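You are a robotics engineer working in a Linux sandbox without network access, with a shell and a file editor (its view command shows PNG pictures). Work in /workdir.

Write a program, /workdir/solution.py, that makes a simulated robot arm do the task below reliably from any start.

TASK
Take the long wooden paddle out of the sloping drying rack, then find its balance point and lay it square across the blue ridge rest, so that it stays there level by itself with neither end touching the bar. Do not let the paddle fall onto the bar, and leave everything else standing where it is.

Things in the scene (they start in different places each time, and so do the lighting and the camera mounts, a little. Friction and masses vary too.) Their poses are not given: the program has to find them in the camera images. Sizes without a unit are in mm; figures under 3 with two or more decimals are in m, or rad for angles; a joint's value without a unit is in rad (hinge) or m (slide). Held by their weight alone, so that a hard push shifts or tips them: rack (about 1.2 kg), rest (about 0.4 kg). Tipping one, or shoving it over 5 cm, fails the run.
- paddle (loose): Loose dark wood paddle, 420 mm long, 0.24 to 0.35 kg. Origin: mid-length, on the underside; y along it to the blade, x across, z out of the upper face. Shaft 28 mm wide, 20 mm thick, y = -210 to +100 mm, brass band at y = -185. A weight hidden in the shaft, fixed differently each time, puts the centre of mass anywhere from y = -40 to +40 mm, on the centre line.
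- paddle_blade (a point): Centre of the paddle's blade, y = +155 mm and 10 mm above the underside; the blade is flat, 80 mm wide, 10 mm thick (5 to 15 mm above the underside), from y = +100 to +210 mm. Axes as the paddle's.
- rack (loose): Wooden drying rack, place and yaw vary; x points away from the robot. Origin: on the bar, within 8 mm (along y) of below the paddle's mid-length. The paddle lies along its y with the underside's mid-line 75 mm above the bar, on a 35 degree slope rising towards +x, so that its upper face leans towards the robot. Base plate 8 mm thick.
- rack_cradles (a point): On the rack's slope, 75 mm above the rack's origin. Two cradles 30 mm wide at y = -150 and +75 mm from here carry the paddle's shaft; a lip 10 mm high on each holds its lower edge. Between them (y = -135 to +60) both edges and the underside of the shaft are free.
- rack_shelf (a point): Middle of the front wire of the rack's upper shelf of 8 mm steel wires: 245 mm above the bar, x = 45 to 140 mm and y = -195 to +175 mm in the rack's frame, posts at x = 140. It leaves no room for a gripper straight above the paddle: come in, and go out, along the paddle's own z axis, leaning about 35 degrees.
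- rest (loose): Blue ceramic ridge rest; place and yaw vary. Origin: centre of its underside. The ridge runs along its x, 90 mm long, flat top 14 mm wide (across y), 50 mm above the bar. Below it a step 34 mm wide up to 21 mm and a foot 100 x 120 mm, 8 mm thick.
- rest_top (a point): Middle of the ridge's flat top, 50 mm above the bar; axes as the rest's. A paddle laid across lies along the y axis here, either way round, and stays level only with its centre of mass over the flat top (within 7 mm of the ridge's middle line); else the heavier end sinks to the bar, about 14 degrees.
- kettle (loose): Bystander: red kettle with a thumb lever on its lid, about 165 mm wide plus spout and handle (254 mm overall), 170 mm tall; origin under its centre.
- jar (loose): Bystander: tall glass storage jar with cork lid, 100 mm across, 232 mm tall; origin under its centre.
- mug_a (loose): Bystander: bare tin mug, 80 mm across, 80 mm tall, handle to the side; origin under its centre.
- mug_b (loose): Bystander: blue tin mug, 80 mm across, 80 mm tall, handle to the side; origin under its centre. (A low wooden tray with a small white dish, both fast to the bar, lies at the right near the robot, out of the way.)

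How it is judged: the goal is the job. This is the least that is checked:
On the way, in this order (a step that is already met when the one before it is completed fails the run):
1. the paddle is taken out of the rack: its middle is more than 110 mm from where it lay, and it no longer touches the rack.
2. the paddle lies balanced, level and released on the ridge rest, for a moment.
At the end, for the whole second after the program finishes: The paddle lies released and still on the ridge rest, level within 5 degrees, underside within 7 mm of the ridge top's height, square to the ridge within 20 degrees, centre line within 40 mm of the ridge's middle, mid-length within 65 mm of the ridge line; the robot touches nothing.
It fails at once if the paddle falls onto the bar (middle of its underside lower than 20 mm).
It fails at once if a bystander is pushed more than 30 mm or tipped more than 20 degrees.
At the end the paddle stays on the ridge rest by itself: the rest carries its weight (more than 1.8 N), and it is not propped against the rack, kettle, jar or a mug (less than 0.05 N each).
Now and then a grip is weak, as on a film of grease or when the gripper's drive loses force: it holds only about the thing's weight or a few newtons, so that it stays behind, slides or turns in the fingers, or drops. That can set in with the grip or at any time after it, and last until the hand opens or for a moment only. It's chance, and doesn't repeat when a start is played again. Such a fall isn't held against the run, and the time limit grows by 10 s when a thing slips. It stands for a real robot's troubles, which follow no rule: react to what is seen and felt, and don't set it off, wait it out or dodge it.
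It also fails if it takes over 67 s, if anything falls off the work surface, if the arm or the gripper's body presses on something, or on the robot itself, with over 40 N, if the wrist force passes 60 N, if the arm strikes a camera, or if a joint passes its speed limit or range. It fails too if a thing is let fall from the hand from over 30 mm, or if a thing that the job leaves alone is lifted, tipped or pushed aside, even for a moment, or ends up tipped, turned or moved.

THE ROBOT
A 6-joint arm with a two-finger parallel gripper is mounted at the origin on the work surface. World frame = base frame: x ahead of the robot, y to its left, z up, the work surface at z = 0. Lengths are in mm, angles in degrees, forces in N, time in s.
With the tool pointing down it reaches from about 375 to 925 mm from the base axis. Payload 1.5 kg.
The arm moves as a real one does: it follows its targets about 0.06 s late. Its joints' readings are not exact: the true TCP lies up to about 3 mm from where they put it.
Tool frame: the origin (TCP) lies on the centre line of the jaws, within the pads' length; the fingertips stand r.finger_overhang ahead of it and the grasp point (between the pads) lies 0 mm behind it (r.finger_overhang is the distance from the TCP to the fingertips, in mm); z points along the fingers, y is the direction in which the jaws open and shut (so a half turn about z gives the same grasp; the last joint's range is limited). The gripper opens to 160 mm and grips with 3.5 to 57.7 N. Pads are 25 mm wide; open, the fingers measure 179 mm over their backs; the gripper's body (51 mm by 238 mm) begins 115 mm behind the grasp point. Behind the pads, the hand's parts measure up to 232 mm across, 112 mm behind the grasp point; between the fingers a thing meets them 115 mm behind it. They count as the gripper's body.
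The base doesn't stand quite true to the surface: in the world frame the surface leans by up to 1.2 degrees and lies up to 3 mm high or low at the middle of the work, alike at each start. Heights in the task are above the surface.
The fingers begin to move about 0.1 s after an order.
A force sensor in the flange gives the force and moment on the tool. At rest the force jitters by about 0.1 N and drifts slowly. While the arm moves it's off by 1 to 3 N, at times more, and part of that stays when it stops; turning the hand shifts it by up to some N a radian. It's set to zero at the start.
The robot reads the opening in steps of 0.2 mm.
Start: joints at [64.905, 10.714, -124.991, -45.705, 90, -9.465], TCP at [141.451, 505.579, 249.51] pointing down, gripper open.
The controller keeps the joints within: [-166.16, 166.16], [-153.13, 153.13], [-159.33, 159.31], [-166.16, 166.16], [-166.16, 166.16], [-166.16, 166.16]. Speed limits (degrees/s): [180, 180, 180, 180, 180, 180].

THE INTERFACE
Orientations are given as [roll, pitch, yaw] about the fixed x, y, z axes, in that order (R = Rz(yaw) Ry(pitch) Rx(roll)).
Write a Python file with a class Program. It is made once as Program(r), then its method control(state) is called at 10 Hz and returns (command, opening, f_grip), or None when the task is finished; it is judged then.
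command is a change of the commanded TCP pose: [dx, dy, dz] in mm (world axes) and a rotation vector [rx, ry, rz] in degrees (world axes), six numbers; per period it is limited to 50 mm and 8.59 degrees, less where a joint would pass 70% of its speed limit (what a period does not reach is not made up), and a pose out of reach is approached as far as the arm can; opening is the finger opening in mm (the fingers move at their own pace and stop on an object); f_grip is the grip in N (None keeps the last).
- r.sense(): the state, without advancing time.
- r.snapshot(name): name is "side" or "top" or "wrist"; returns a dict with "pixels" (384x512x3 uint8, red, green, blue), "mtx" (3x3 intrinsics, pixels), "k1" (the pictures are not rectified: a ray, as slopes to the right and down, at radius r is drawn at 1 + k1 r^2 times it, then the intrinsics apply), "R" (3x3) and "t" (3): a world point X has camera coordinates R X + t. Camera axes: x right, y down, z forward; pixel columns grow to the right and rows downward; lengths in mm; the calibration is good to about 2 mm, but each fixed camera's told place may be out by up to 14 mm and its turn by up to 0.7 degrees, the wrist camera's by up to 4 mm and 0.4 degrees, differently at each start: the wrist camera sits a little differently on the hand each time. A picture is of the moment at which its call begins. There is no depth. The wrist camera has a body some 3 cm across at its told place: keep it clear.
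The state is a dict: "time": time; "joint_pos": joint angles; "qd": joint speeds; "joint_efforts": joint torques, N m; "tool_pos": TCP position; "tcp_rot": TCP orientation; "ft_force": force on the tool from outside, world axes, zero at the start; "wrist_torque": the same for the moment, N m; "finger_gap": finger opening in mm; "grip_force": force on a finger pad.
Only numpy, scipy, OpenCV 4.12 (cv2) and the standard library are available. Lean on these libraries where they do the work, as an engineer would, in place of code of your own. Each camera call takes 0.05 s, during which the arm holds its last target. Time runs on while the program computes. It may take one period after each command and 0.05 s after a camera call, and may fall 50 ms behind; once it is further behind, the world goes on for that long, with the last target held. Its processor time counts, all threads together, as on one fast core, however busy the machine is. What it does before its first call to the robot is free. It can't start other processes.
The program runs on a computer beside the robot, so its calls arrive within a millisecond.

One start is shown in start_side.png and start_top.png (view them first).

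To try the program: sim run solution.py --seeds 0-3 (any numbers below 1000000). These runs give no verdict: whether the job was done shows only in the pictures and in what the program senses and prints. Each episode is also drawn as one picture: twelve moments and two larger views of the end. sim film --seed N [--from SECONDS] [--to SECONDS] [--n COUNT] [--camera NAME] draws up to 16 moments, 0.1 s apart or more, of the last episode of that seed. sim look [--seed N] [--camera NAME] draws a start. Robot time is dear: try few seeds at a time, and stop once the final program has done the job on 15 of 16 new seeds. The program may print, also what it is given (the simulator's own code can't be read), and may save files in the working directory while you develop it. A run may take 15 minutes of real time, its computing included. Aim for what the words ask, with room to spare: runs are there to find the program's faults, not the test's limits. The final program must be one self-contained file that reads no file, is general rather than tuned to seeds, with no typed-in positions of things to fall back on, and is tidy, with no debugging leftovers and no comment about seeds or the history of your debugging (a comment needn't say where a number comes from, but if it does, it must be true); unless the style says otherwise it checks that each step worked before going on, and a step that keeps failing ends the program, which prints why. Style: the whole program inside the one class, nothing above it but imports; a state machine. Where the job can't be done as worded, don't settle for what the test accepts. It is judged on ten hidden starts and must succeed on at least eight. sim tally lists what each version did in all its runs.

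View /workdir/start_side.png

View /workdir/start_top.png

```bash
cd /workdir; ls -la; sim --help; sim run --help; sim look --help; sim film --help; nproc; python3 -c "import cv2,scipy,matplotlib"
```

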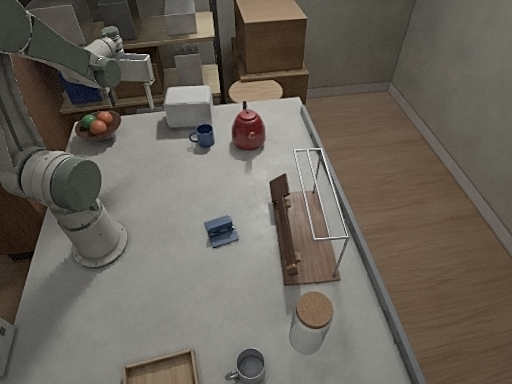

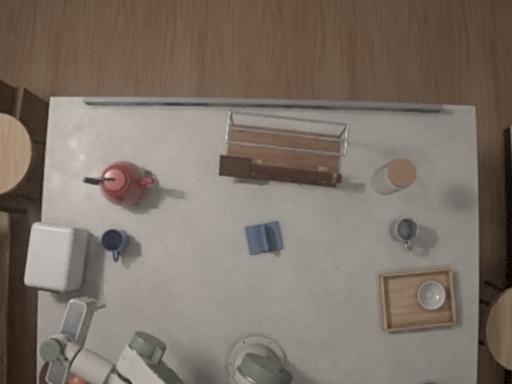

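```text
total 524
drwxr-xr-x  3 agent agent   4096 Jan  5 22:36 .
drwxr-xr-x 23 root  root    4096 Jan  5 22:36 ..
drwxr-xr-x  2 agent agent   4096 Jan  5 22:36 pics
-rw-r--r--  1 agent agent 276068 Jan  1  1970 start_side.png
-rw-r--r--  1 agent agent 244501 Jan  1  1970 start_top.png
usage: sim [-h] {run,look,film,tally} ...

positional arguments:
  {run,look,film,tally}

options:
  -h, --help            show this help message and exit
usage: sim run [-h] [--seeds SEEDS] [--film] program

positional arguments:
  program

options:
  -h, --help     show this help message and exit
  --seeds SEEDS
  --film
usage: sim look [-h] [--seed SEED] [--camera CAMERA]

options:
  -h, --help       show this help message and exit
  --seed SEED
  --camera CAMERA
usage: sim film [-h] [--seed SEED] [--from START] [--to STOP] [--n N]
                [--camera CAMERA]

options:
  -h, --help       show this help message and exit
  --seed SEED
  --from START
  --to STOP
  --n N
  --camera CAMERA
4
Traceback (most recent call last):
  File "<string>", line 1, in <module>
    import cv2,scipy,matplotlib
ModuleNotFoundError: No module named 'matplotlib'
```

```bash
cd /workdir; for s in 0 1 2 3 4 5 6 7 8 9 10 11; do sim look --seed $s --camera top; done; sim look --seed 0 --camera wrist; sim look --seed 0; ls pics; sim tally
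```

```text
picture: /workdir/pics/look_1.png
picture: /workdir/pics/look_2.png
picture: /workdir/pics/look_3.png
picture: /workdir/pics/look_4.png
picture: /workdir/pics/look_5.png
picture: /workdir/pics/look_6.png
picture: /workdir/pics/look_7.png
picture: /workdir/pics/look_8.png
picture: /workdir/pics/look_9.png
picture: /workdir/pics/look_10.png
picture: /workdir/pics/look_11.png
picture: /workdir/pics/look_12.png
picture: /workdir/pics/look_13.png
picture: /workdir/pics/look_14.png
look_1.png
look_10.png
look_11.png
look_12.png
look_13.png
look_14.png
look_2.png
look_3.png
look_4.png
look_5.png
look_6.png
look_7.png
look_8.png
look_9.png
no runs yet
```

```bash
cd /workdir; python3 -c "
import cv2,numpy as np
I=[cv2.imread(f'pics/look_{i}.png') for i in range(1,15)]
print([i.shape for i in I])
cv2.imwrite('m.png',np.vstack([np.hstack(I[k*3:k*3+3]) for k in range(4)]))"
```

View /workdir/m.png

View /workdir/pics/look_13.png

```text
[(384, 512, 3), (384, 512, 3), (384, 512, 3), (384, 512, 3), (384, 512, 3), (384, 512, 3), (384, 512, 3), (384, 512, 3), (384, 512, 3), (384, 512, 3), (384, 512, 3), (384, 512, 3), (384, 512, 3), (384, 512, 3)]
```

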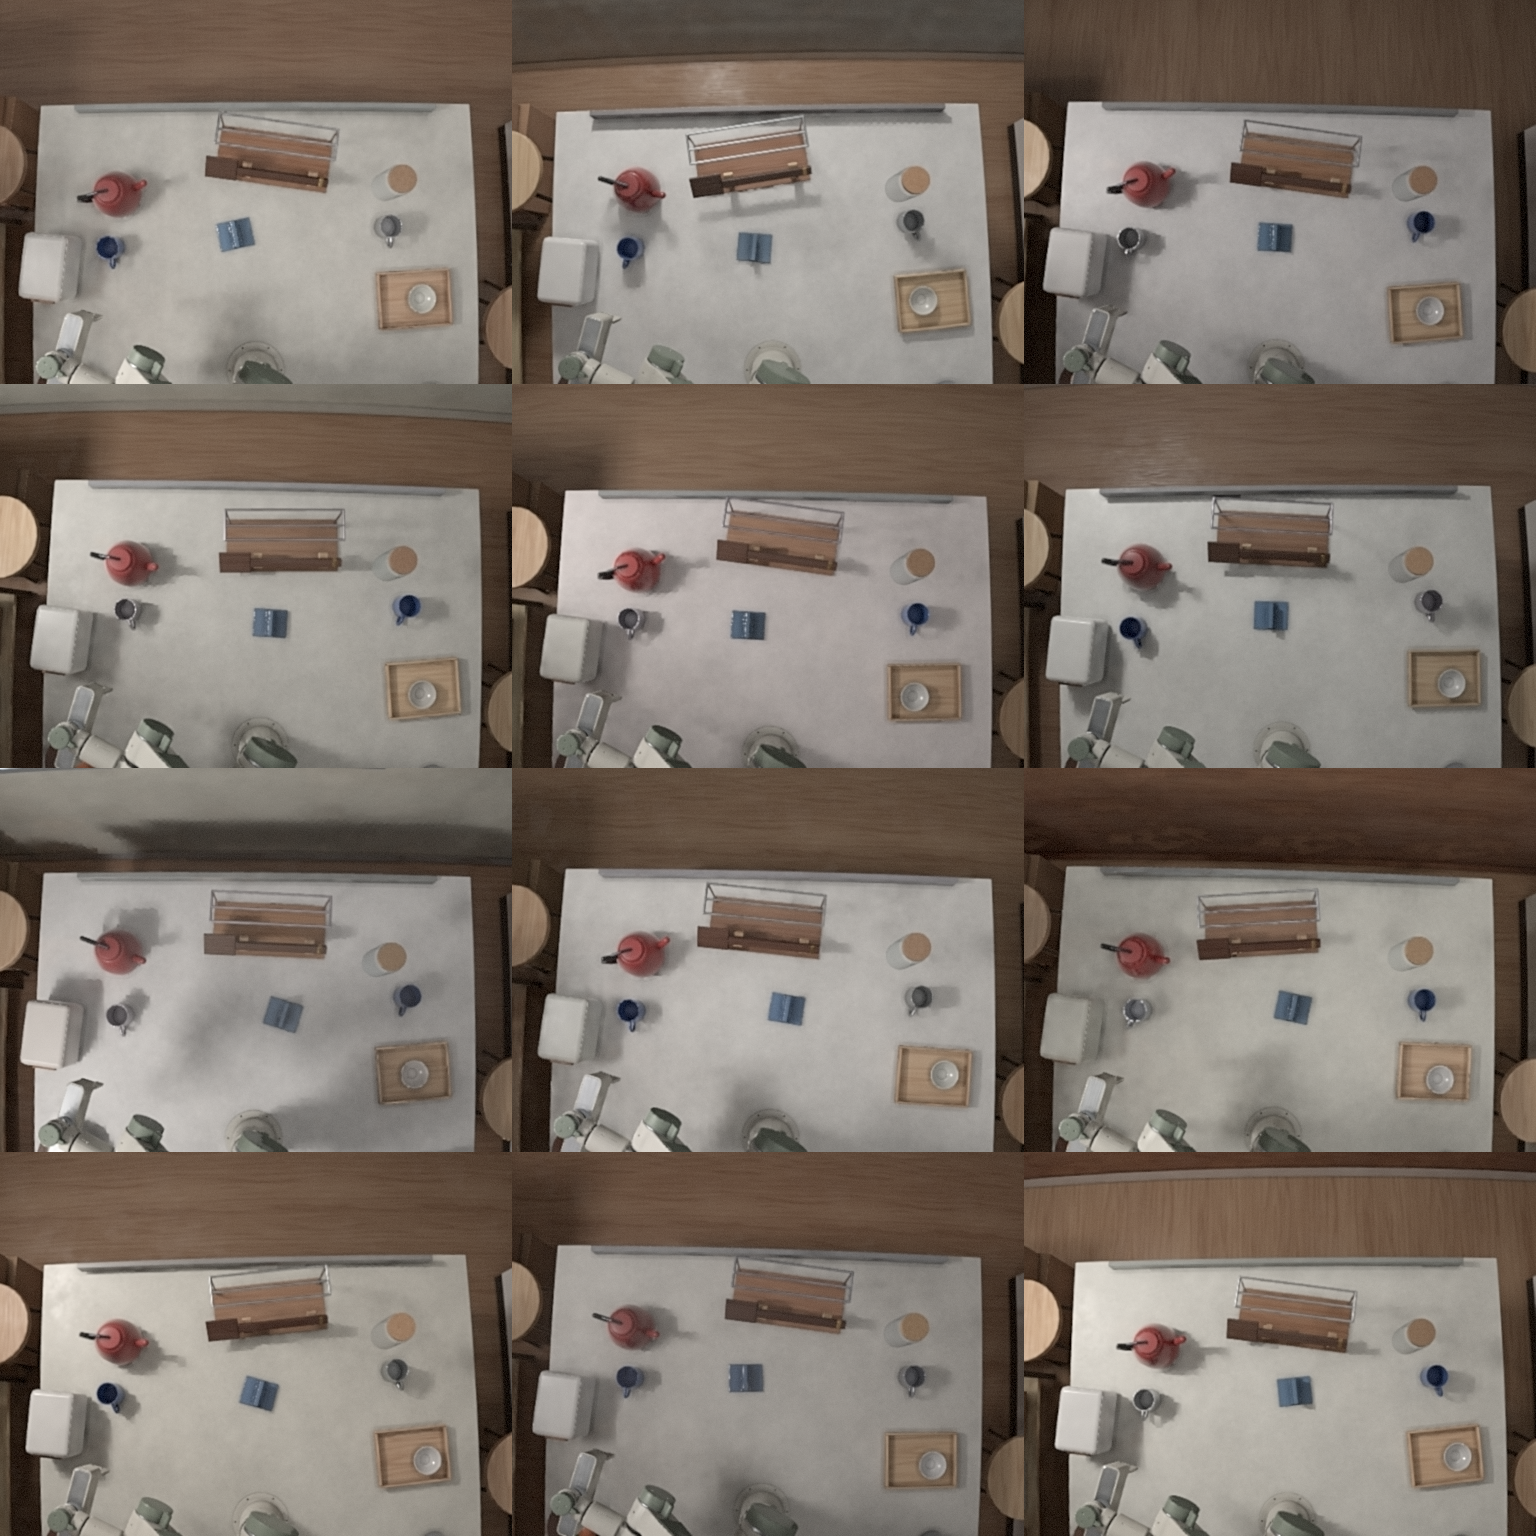

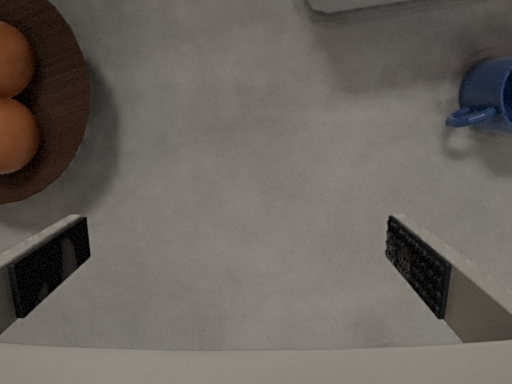

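```bash
cd /workdir; mkdir -p d; cat > p0.py <<'E'
import numpy as np, pickle, time
class Program:
    def __init__(s,r):
        s.r=r
    def control(s,st):
        np.set_printoptions(precision=3,suppress=True)
        print(st, s.r.finger_overhang, [a for a in dir(s.r) if a[0]!='_'])
        D={'st':st}
        for n in('top','side','wrist'):
            c=s.r.snapshot(n); D[n]=c
            print(n,{k:v for k,v in c.items() if k!='pixels'}, -np.array(c['R']).T@c['t'])
        pickle.dump(D,open('d/p0.pkl','wb'))
        return None
E
sim run p0.py --seeds 0
```

```text
seed 0: ran (1.45 s)
  peaks (forces smoothed over 0.04 s; joint_speed as a share of its limit): {'wrist_N': 0.43, 'joint_speed': 0.0}
  printed:
    {'time': 0.0, 'joint_pos': array([  64.91 ,   11.016, -125.453,  -45.37 ,   90.008,   -9.469]), 'qd': array([ 0.007, -0.061,  0.026, -0.155, -0.075,  0.008]), 'joint_efforts': array([ -0.456, -31.021,  19.745,  -5.114,  -0.035,   0.007]), 'tool_pos': array([138.766, 500.05 , 242.096]), 'tcp_rot': array([-179.812,    1.083,   74.381]), 'ft_force': array([0., 0., 0.]), 'wrist_torque': array([-0., -0.,  0.]), 'grip_force': 0.0, 'finger_gap': 159.852} 11.0 ['PlanningError', 'finger_overhang', 'sense', 'snapshot']
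    top {'mtx': array([[484.825,   0.   , 260.235],
           [  0.   , 484.825, 196.674],
           [  0.   ,   0.   ,   1.   ]]), 'k1': -0.14051482020294662, 'R': array([[-0.013, -1.   ,  0.008],
           [-0.996,  0.012, -0.083],
           [ 0.083, -0.009, -0.996]]), 't': array([  -9.544,  608.396, 1662.634])} [ 467.681   -2.583 1707.588]
    side {'mtx': array([[331.768,   0.   , 259.981],
           [  0.   , 331.768, 192.68 ],
           [  0.   ,   0.   ,   1.   ]]), 'k1': -0.06704577676310648, 'R': array([[ 0.99 , -0.143, -0.014],
           [-0.117, -0.749, -0.652],
           [ 0.083,  0.647, -0.758]]), 't': array([-584.908,  158.364, 1211.858])} [ 496.821 -749.176 1013.754]
    wrist {'mtx': array([[389.812,   0.   , 259.605],
           [  0.   , 389.812, 189.014],
           [  0.   ,   0.   ,   1.   ]]), 'k1': -0.10872436003006314, 'R': array([[ 0.963, -0.269, -0.003],
           [-0.262, -0.938,  0.226],
           [-0.064, -0.217, -0.974]]), 't': array([-11.846, 474.902, 549.75 ])} [170.668 561.797 427.965]
1 run
```

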